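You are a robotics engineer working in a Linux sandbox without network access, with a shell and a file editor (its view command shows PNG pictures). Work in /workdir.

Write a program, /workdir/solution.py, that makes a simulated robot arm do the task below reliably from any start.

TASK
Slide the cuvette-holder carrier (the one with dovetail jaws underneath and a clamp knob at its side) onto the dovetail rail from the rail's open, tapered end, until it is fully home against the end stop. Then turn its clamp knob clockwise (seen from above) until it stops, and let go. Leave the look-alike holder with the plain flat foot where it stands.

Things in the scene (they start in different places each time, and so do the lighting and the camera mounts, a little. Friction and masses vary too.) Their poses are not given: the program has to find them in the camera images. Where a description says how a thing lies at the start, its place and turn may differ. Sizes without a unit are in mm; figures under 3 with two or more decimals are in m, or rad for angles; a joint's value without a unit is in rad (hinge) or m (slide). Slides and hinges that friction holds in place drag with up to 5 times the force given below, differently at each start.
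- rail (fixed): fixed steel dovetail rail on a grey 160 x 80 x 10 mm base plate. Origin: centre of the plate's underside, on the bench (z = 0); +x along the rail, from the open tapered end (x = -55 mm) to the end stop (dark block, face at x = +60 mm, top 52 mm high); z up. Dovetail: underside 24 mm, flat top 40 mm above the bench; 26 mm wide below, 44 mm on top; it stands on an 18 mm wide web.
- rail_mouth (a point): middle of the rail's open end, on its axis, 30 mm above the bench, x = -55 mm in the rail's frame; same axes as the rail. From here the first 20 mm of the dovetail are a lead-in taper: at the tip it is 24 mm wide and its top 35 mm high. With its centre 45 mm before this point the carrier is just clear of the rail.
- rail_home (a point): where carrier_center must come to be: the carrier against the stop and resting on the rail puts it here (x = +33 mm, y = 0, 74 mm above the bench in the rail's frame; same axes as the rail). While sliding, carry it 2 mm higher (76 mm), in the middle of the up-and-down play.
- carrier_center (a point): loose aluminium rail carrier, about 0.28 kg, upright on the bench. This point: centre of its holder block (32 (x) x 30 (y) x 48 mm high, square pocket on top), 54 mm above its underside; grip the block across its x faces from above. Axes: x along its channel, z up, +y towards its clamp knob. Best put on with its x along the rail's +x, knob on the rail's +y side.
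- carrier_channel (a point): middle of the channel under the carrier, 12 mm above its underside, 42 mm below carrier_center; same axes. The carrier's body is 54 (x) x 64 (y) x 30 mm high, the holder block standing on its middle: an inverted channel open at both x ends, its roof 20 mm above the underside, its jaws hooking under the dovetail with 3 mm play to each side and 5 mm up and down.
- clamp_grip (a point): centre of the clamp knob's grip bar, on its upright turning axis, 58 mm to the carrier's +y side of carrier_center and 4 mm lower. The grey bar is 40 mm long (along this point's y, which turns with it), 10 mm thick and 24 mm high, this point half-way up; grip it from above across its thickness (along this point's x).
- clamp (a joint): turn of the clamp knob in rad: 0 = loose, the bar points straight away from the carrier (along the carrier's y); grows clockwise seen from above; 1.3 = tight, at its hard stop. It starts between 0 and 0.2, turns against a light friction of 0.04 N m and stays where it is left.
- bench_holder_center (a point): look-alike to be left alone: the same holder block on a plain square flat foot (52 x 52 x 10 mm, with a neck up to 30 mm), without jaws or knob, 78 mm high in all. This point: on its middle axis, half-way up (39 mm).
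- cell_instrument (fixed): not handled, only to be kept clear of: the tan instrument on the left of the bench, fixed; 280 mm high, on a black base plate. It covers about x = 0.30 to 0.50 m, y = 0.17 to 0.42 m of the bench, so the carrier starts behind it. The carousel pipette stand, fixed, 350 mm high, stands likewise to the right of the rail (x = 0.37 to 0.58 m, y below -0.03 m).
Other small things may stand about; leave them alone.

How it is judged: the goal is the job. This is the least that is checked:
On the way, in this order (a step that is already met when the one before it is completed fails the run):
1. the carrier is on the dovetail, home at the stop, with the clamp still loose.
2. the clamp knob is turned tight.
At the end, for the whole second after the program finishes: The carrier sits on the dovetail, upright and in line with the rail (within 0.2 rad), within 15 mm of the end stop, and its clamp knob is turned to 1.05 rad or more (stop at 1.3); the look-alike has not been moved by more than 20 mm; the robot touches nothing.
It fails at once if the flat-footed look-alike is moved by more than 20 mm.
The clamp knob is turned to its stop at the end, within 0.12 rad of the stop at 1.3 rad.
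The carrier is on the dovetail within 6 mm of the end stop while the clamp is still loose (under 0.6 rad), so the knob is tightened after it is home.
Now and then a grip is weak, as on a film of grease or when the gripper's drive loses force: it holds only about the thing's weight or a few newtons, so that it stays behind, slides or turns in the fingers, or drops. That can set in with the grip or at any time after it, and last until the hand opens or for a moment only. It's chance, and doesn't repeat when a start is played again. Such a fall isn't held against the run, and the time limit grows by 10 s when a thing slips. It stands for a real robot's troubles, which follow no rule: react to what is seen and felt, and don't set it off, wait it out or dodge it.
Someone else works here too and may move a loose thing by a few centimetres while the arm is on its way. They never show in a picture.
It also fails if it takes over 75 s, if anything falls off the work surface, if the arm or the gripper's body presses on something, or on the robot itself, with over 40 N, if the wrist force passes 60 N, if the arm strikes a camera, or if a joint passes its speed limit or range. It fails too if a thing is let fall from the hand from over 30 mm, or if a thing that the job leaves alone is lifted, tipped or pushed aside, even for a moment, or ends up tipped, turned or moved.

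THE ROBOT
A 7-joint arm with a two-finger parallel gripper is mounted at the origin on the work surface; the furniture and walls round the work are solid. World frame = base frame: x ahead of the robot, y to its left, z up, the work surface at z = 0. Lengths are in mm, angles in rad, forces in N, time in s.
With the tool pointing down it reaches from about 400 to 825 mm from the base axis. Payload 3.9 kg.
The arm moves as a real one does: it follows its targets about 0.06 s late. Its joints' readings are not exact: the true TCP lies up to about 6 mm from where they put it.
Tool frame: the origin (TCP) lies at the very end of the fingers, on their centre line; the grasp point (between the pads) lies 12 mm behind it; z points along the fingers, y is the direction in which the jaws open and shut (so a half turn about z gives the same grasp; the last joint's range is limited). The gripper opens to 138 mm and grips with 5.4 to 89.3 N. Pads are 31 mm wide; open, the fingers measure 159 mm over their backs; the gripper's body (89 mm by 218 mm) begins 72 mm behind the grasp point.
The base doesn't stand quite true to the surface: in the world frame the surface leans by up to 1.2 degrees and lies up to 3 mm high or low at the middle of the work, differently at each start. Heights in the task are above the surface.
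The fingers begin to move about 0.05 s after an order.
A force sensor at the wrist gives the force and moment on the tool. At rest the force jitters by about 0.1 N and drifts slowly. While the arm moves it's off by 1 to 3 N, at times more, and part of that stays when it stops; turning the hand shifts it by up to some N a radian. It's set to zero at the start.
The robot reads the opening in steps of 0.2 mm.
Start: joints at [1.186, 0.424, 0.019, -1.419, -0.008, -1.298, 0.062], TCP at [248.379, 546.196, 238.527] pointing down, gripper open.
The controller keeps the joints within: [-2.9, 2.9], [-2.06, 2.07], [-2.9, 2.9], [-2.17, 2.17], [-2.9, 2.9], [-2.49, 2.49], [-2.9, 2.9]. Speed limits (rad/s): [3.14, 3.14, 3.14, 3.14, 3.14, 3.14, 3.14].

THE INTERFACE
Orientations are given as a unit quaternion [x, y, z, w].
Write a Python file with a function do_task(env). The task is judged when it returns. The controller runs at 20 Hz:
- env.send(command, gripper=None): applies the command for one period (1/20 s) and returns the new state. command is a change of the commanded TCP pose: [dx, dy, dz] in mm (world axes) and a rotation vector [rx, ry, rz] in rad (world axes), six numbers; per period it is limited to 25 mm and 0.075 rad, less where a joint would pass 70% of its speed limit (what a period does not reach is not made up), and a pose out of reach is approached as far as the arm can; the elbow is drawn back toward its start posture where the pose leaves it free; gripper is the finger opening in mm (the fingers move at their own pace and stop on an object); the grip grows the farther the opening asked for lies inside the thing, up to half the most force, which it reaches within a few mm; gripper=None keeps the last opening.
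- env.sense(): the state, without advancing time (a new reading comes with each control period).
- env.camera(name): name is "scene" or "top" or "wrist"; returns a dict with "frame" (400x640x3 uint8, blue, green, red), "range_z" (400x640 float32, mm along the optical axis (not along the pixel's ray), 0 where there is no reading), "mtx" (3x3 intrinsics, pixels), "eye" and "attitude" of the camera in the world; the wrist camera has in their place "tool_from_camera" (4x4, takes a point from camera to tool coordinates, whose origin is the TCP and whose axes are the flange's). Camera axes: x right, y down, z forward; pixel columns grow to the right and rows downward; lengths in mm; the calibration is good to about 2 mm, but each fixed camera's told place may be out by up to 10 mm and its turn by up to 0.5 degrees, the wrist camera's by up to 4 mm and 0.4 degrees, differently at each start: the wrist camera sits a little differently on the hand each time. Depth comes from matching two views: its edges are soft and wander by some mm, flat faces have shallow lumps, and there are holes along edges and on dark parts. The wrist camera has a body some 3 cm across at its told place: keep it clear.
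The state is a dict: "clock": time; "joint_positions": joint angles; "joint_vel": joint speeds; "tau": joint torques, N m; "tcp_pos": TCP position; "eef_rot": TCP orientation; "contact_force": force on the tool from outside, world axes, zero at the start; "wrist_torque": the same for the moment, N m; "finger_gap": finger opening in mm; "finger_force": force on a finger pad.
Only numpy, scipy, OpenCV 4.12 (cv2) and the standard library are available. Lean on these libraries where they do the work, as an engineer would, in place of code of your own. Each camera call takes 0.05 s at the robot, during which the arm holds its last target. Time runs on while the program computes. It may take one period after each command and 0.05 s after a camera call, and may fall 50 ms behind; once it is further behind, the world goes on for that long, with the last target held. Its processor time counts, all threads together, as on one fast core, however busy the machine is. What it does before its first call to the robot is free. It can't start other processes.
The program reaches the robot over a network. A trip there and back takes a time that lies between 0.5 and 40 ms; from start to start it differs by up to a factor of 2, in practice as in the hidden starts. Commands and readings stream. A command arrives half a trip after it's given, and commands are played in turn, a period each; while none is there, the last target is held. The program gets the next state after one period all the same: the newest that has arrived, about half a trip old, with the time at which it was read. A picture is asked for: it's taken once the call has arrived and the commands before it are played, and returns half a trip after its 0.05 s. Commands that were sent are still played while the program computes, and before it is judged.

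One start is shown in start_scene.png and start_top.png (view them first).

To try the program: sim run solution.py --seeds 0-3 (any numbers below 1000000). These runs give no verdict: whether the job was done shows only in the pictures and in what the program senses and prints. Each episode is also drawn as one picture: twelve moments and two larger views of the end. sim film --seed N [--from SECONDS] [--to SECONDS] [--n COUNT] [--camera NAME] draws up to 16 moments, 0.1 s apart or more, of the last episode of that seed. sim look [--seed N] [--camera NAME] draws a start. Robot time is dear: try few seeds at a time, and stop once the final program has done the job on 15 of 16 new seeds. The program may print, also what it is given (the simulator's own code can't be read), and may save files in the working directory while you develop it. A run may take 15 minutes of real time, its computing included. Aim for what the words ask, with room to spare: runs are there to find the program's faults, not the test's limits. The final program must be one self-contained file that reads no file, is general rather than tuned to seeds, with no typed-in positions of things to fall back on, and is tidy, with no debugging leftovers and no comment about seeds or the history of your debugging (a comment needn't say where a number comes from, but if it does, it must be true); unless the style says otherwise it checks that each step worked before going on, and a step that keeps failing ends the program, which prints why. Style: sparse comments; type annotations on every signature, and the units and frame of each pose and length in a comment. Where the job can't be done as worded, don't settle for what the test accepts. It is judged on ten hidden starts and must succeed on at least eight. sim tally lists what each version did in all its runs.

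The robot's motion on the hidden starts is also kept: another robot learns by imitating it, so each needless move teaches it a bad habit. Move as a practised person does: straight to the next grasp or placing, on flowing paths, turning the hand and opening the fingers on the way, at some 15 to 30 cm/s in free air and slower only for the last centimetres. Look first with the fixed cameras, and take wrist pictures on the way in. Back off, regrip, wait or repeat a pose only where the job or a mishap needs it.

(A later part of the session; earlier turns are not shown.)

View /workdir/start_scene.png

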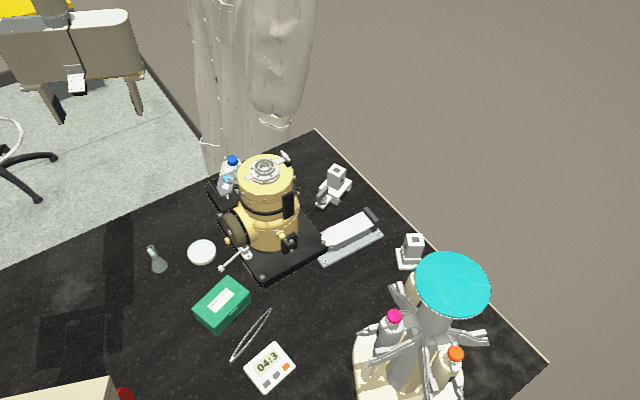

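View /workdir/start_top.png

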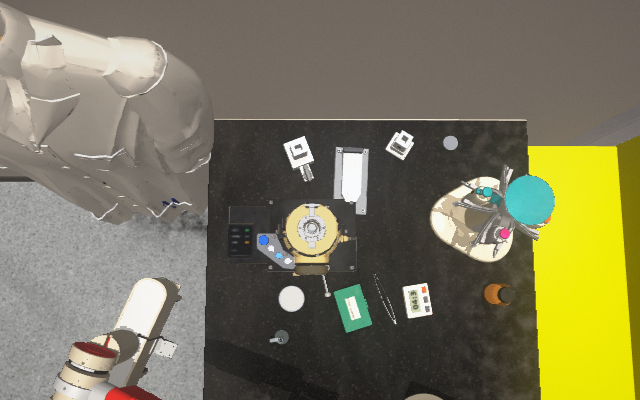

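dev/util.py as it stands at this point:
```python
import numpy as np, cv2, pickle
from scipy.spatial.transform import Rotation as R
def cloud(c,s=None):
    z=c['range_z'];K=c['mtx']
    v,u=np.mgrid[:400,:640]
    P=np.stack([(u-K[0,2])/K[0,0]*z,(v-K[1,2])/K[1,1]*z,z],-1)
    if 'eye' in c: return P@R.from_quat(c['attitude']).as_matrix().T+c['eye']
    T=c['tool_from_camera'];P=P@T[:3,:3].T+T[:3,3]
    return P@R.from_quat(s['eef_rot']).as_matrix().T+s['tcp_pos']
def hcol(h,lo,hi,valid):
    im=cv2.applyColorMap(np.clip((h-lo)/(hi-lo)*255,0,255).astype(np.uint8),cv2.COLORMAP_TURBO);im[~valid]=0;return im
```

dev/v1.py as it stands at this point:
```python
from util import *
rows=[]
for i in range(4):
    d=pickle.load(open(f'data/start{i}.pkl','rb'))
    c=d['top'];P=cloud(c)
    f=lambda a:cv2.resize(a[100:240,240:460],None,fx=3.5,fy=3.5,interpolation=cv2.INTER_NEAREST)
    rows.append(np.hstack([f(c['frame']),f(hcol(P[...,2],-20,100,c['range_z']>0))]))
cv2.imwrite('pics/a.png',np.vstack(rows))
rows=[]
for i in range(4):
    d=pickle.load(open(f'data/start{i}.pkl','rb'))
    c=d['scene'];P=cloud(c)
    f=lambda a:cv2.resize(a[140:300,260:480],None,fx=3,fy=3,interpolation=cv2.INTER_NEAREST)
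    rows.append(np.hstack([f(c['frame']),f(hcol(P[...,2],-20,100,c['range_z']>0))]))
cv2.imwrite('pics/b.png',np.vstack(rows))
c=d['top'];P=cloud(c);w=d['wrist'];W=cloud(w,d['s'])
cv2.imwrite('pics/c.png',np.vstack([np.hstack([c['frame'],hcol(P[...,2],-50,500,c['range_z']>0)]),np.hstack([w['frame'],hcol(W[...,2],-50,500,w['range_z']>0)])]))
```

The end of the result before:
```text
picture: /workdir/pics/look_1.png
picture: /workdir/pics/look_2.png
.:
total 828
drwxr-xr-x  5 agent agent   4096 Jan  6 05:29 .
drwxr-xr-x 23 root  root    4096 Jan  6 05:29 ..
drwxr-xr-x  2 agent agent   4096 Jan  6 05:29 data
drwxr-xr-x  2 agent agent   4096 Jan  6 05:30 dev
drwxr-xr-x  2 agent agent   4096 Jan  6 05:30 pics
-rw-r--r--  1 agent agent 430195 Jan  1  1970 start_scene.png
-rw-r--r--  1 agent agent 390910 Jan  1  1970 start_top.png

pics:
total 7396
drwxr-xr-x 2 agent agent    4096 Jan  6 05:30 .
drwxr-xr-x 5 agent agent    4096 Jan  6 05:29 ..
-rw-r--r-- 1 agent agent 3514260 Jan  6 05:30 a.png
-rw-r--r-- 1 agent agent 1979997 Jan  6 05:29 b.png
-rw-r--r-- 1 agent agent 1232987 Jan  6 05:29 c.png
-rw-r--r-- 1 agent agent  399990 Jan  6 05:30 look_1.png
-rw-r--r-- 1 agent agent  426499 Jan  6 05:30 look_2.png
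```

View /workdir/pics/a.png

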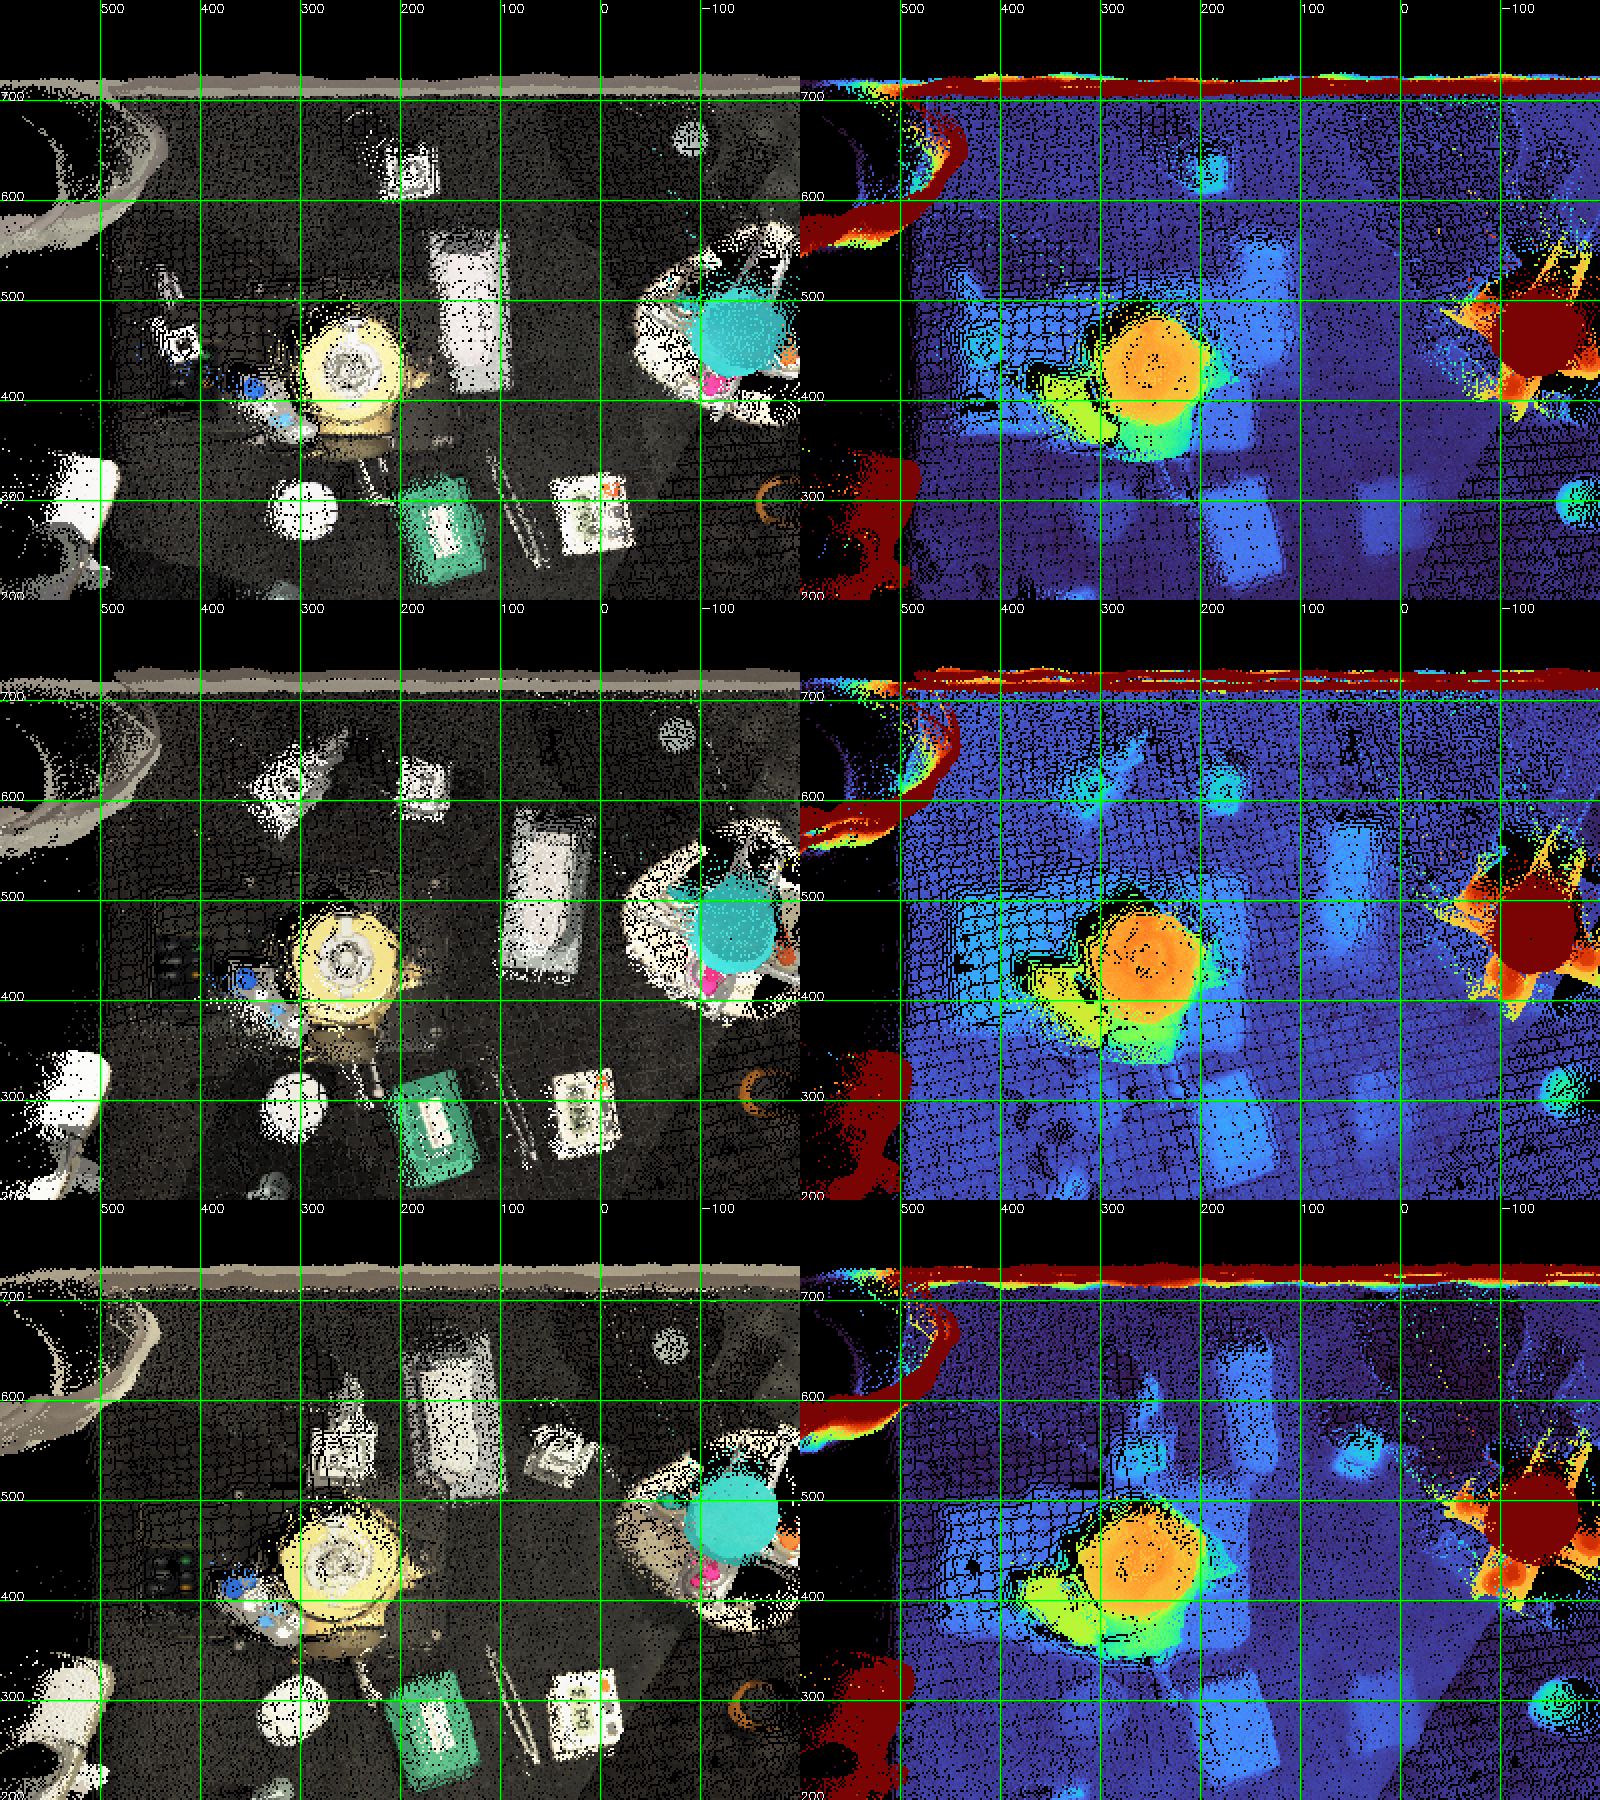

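```bash
cd /workdir; rm pics/look*; for s in $(seq 0 29); do f=$(sim look --seed $s --camera top | awk '{print $2}'); mv $f data/look_top_$s.png; done; python - <<'E'
import cv2,numpy as np
ims=[]
for s in range(30):
    im=cv2.imread(f'data/look_top_{s}.png');im=cv2.resize(im[100:290,190:490],None,fx=1.3,fy=1.3,interpolation=cv2.INTER_CUBIC);cv2.putText(im,str(s),(5,15),0,.6,(0,255,0),2);ims.append(im)
cv2.imwrite('pics/a.png',np.vstack([np.hstack(ims[i*5:i*5+5]) for i in range(6)]))
E
```

View /workdir/pics/a.png

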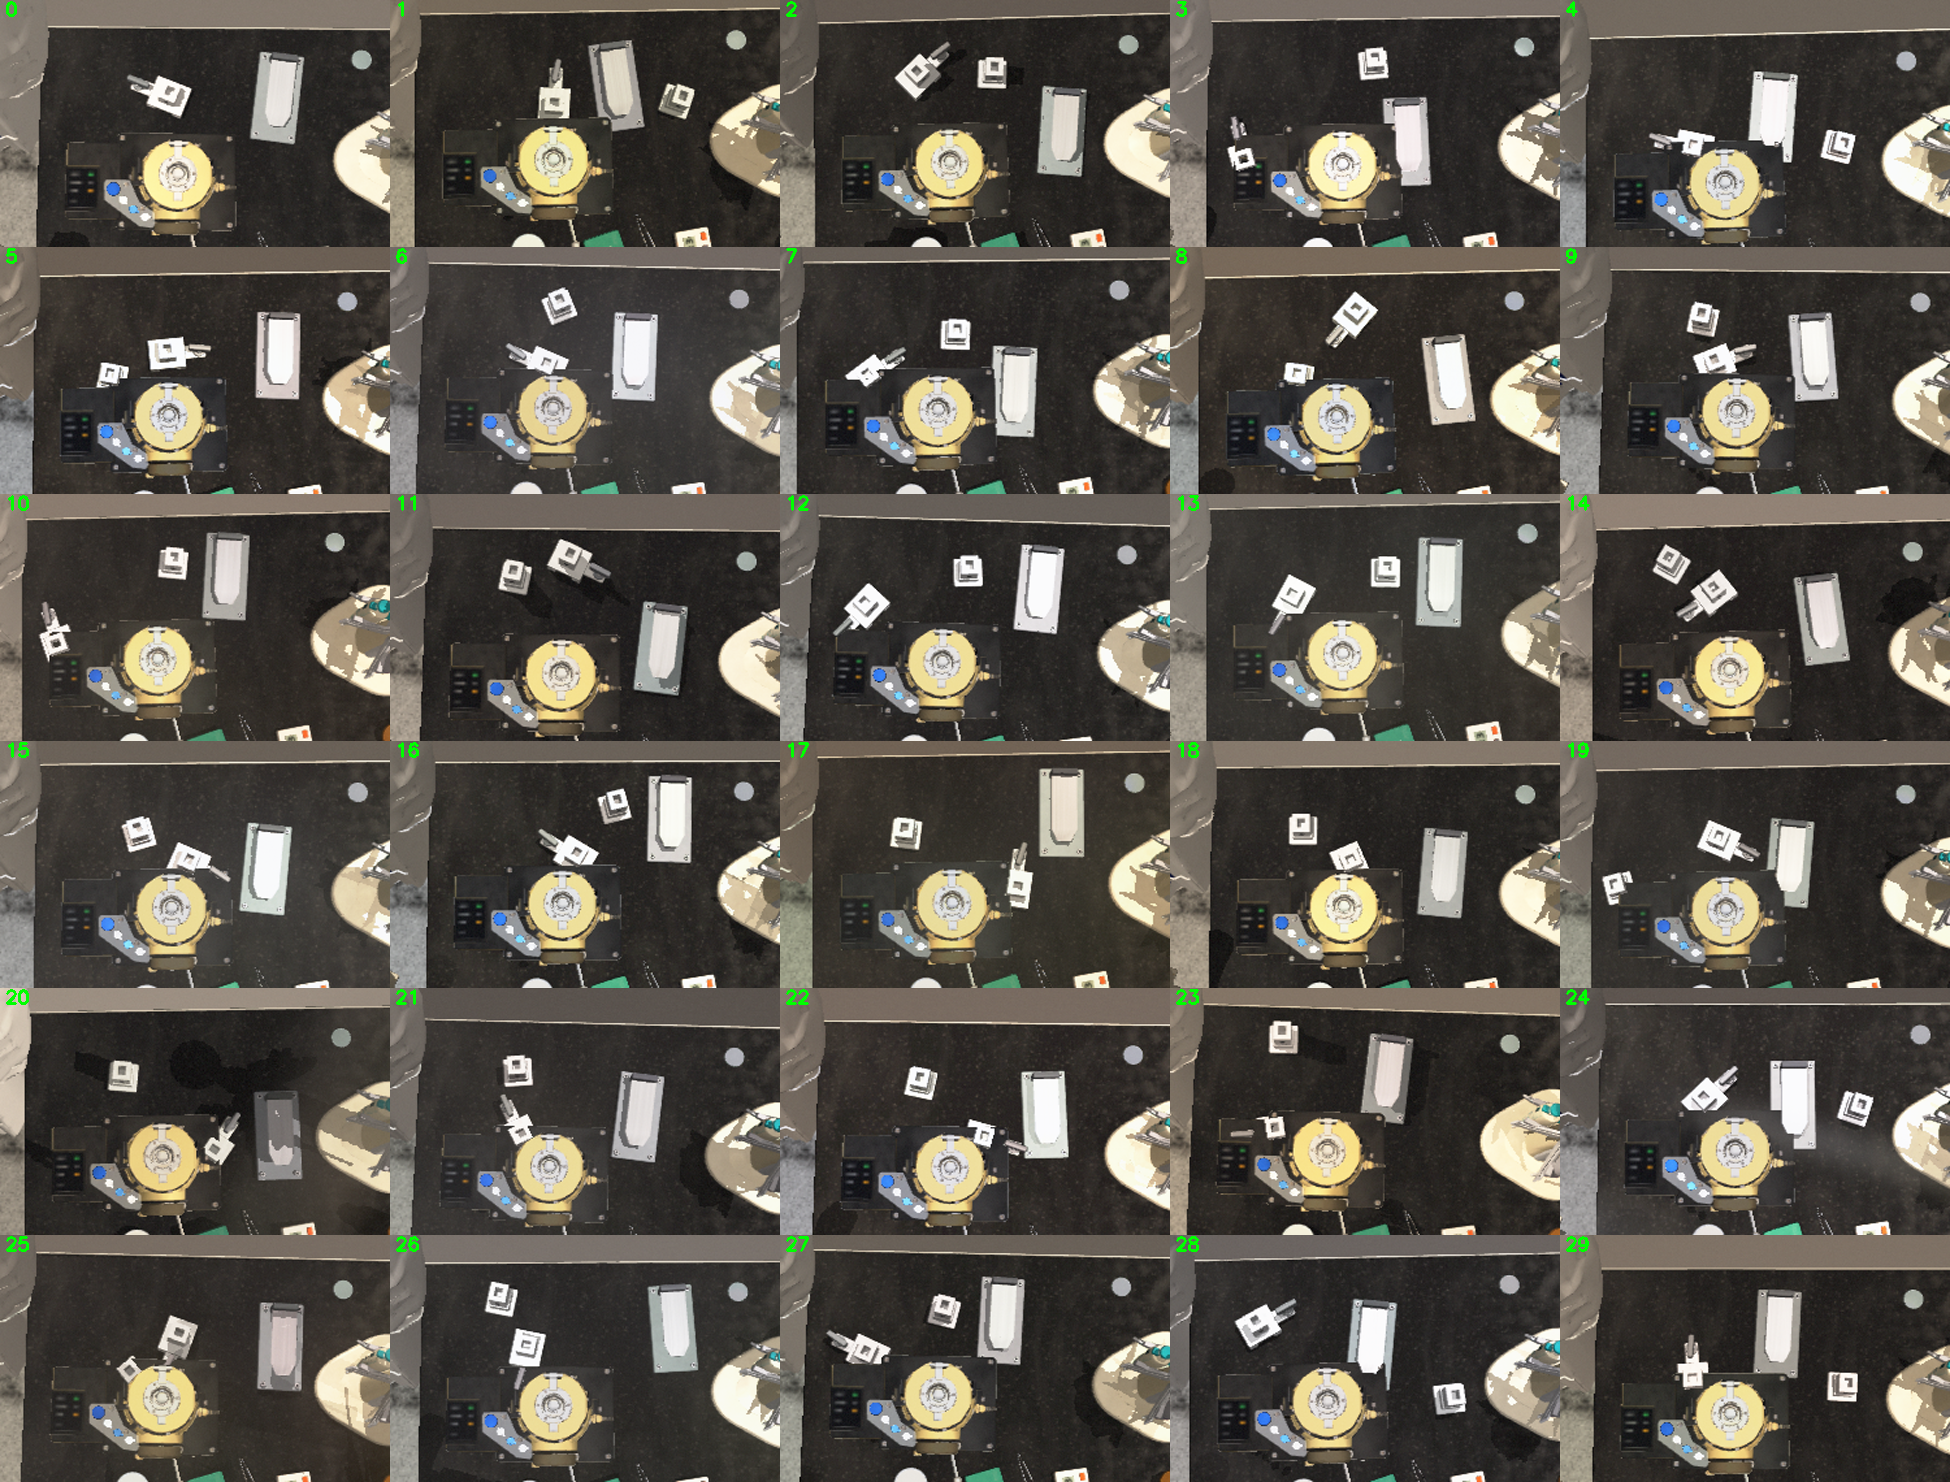

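```bash
cd /workdir; cat > dev/explore.py <<'E'
import pickle, numpy as np
from scipy.spatial.transform import Rotation as R
def do_task(env):
    s=env.sense(); log=[]; pics=[]
    st={'p':s['tcp_pos'].copy(),'r':R.from_quat(s['eef_rot'])}
    def go(p,yaw,T,g=None,tilt=0):
        r=R.from_euler('z',yaw)*R.from_euler('x',np.pi)*R.from_euler('y',tilt)
        p0,r0=st['p'],st['r'];w=(r*r0.inv()).as_rotvec();n=int(T*20)
        for i in range(1,n+1):
            u=i/n;u=u*u*(3-2*u);pn=p0+(np.array(p)-p0)*u;rn=R.from_rotvec(w*u)*r0
            s=env.send(np.r_[pn-st['p'],(rn*st['r'].inv()).as_rotvec()],g);st['p'],st['r']=pn,rn
            log.append((s,pn,rn.as_quat()))
        for i in range(6): log.append((env.send(np.zeros(6)),pn,rn.as_quat()))
    def snap():
        pics.append({'s':env.sense(),**{n:env.camera(n) for n in('wrist','scene','top')}})
    snap()
    go([400,450,330],1.15,1.2)
    go([590,300,330],1.57,1.5);snap()
    go([600,300,160],1.57,1.2,70);snap()
    go([600,300,160],0.8,1.0,32);snap()
    go([590,130,160],0,1.4,32);snap()
    go([590,60,160],-0.3,1.0,138,0.3);snap()
    go([560,60,130],-1.57,1.6,32);snap()
    go([450,60,110],-1.57,1.2,32);snap()
    pickle.dump((log,pics),open('/workdir/data/explore.pkl','wb'))
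E
sim run dev/explore.py --seeds 2; ls pics
```

```text
seed 2: ran (15.32 s)
  peaks (forces smoothed over 0.04 s; joint_speed as a share of its limit): {'wrist_N': 3.24, 'joint_speed': 0.34}; upsets: ['carrier was moved 19 mm at 4.6 s']
seed 2 drawn, picture: /workdir/pics/film_5_2.png
1 run
a.png
b.png
c.png
film_5_2.png
```

View /workdir/pics/film_5_2.png

```bash
cd /workdir; cat > dev/v3.py <<'E'
from util import *
log,pics=pickle.load(open('data/explore.pkl','rb'))
rows=[]
for p in pics[1:]:
    w=p['wrist'];W=cloud(w,p['s'])
    rows.append(np.hstack([w['frame'],hcol(W[...,2],-10,120,w['range_z']>0),p['scene']['frame']]))
cv2.imwrite('pics/a.png',np.vstack(rows[:4]));cv2.imwrite('pics/b.png',np.vstack(rows[4:]))
E
python dev/v3.py
```

View /workdir/pics/a.png

View /workdir/pics/b.png

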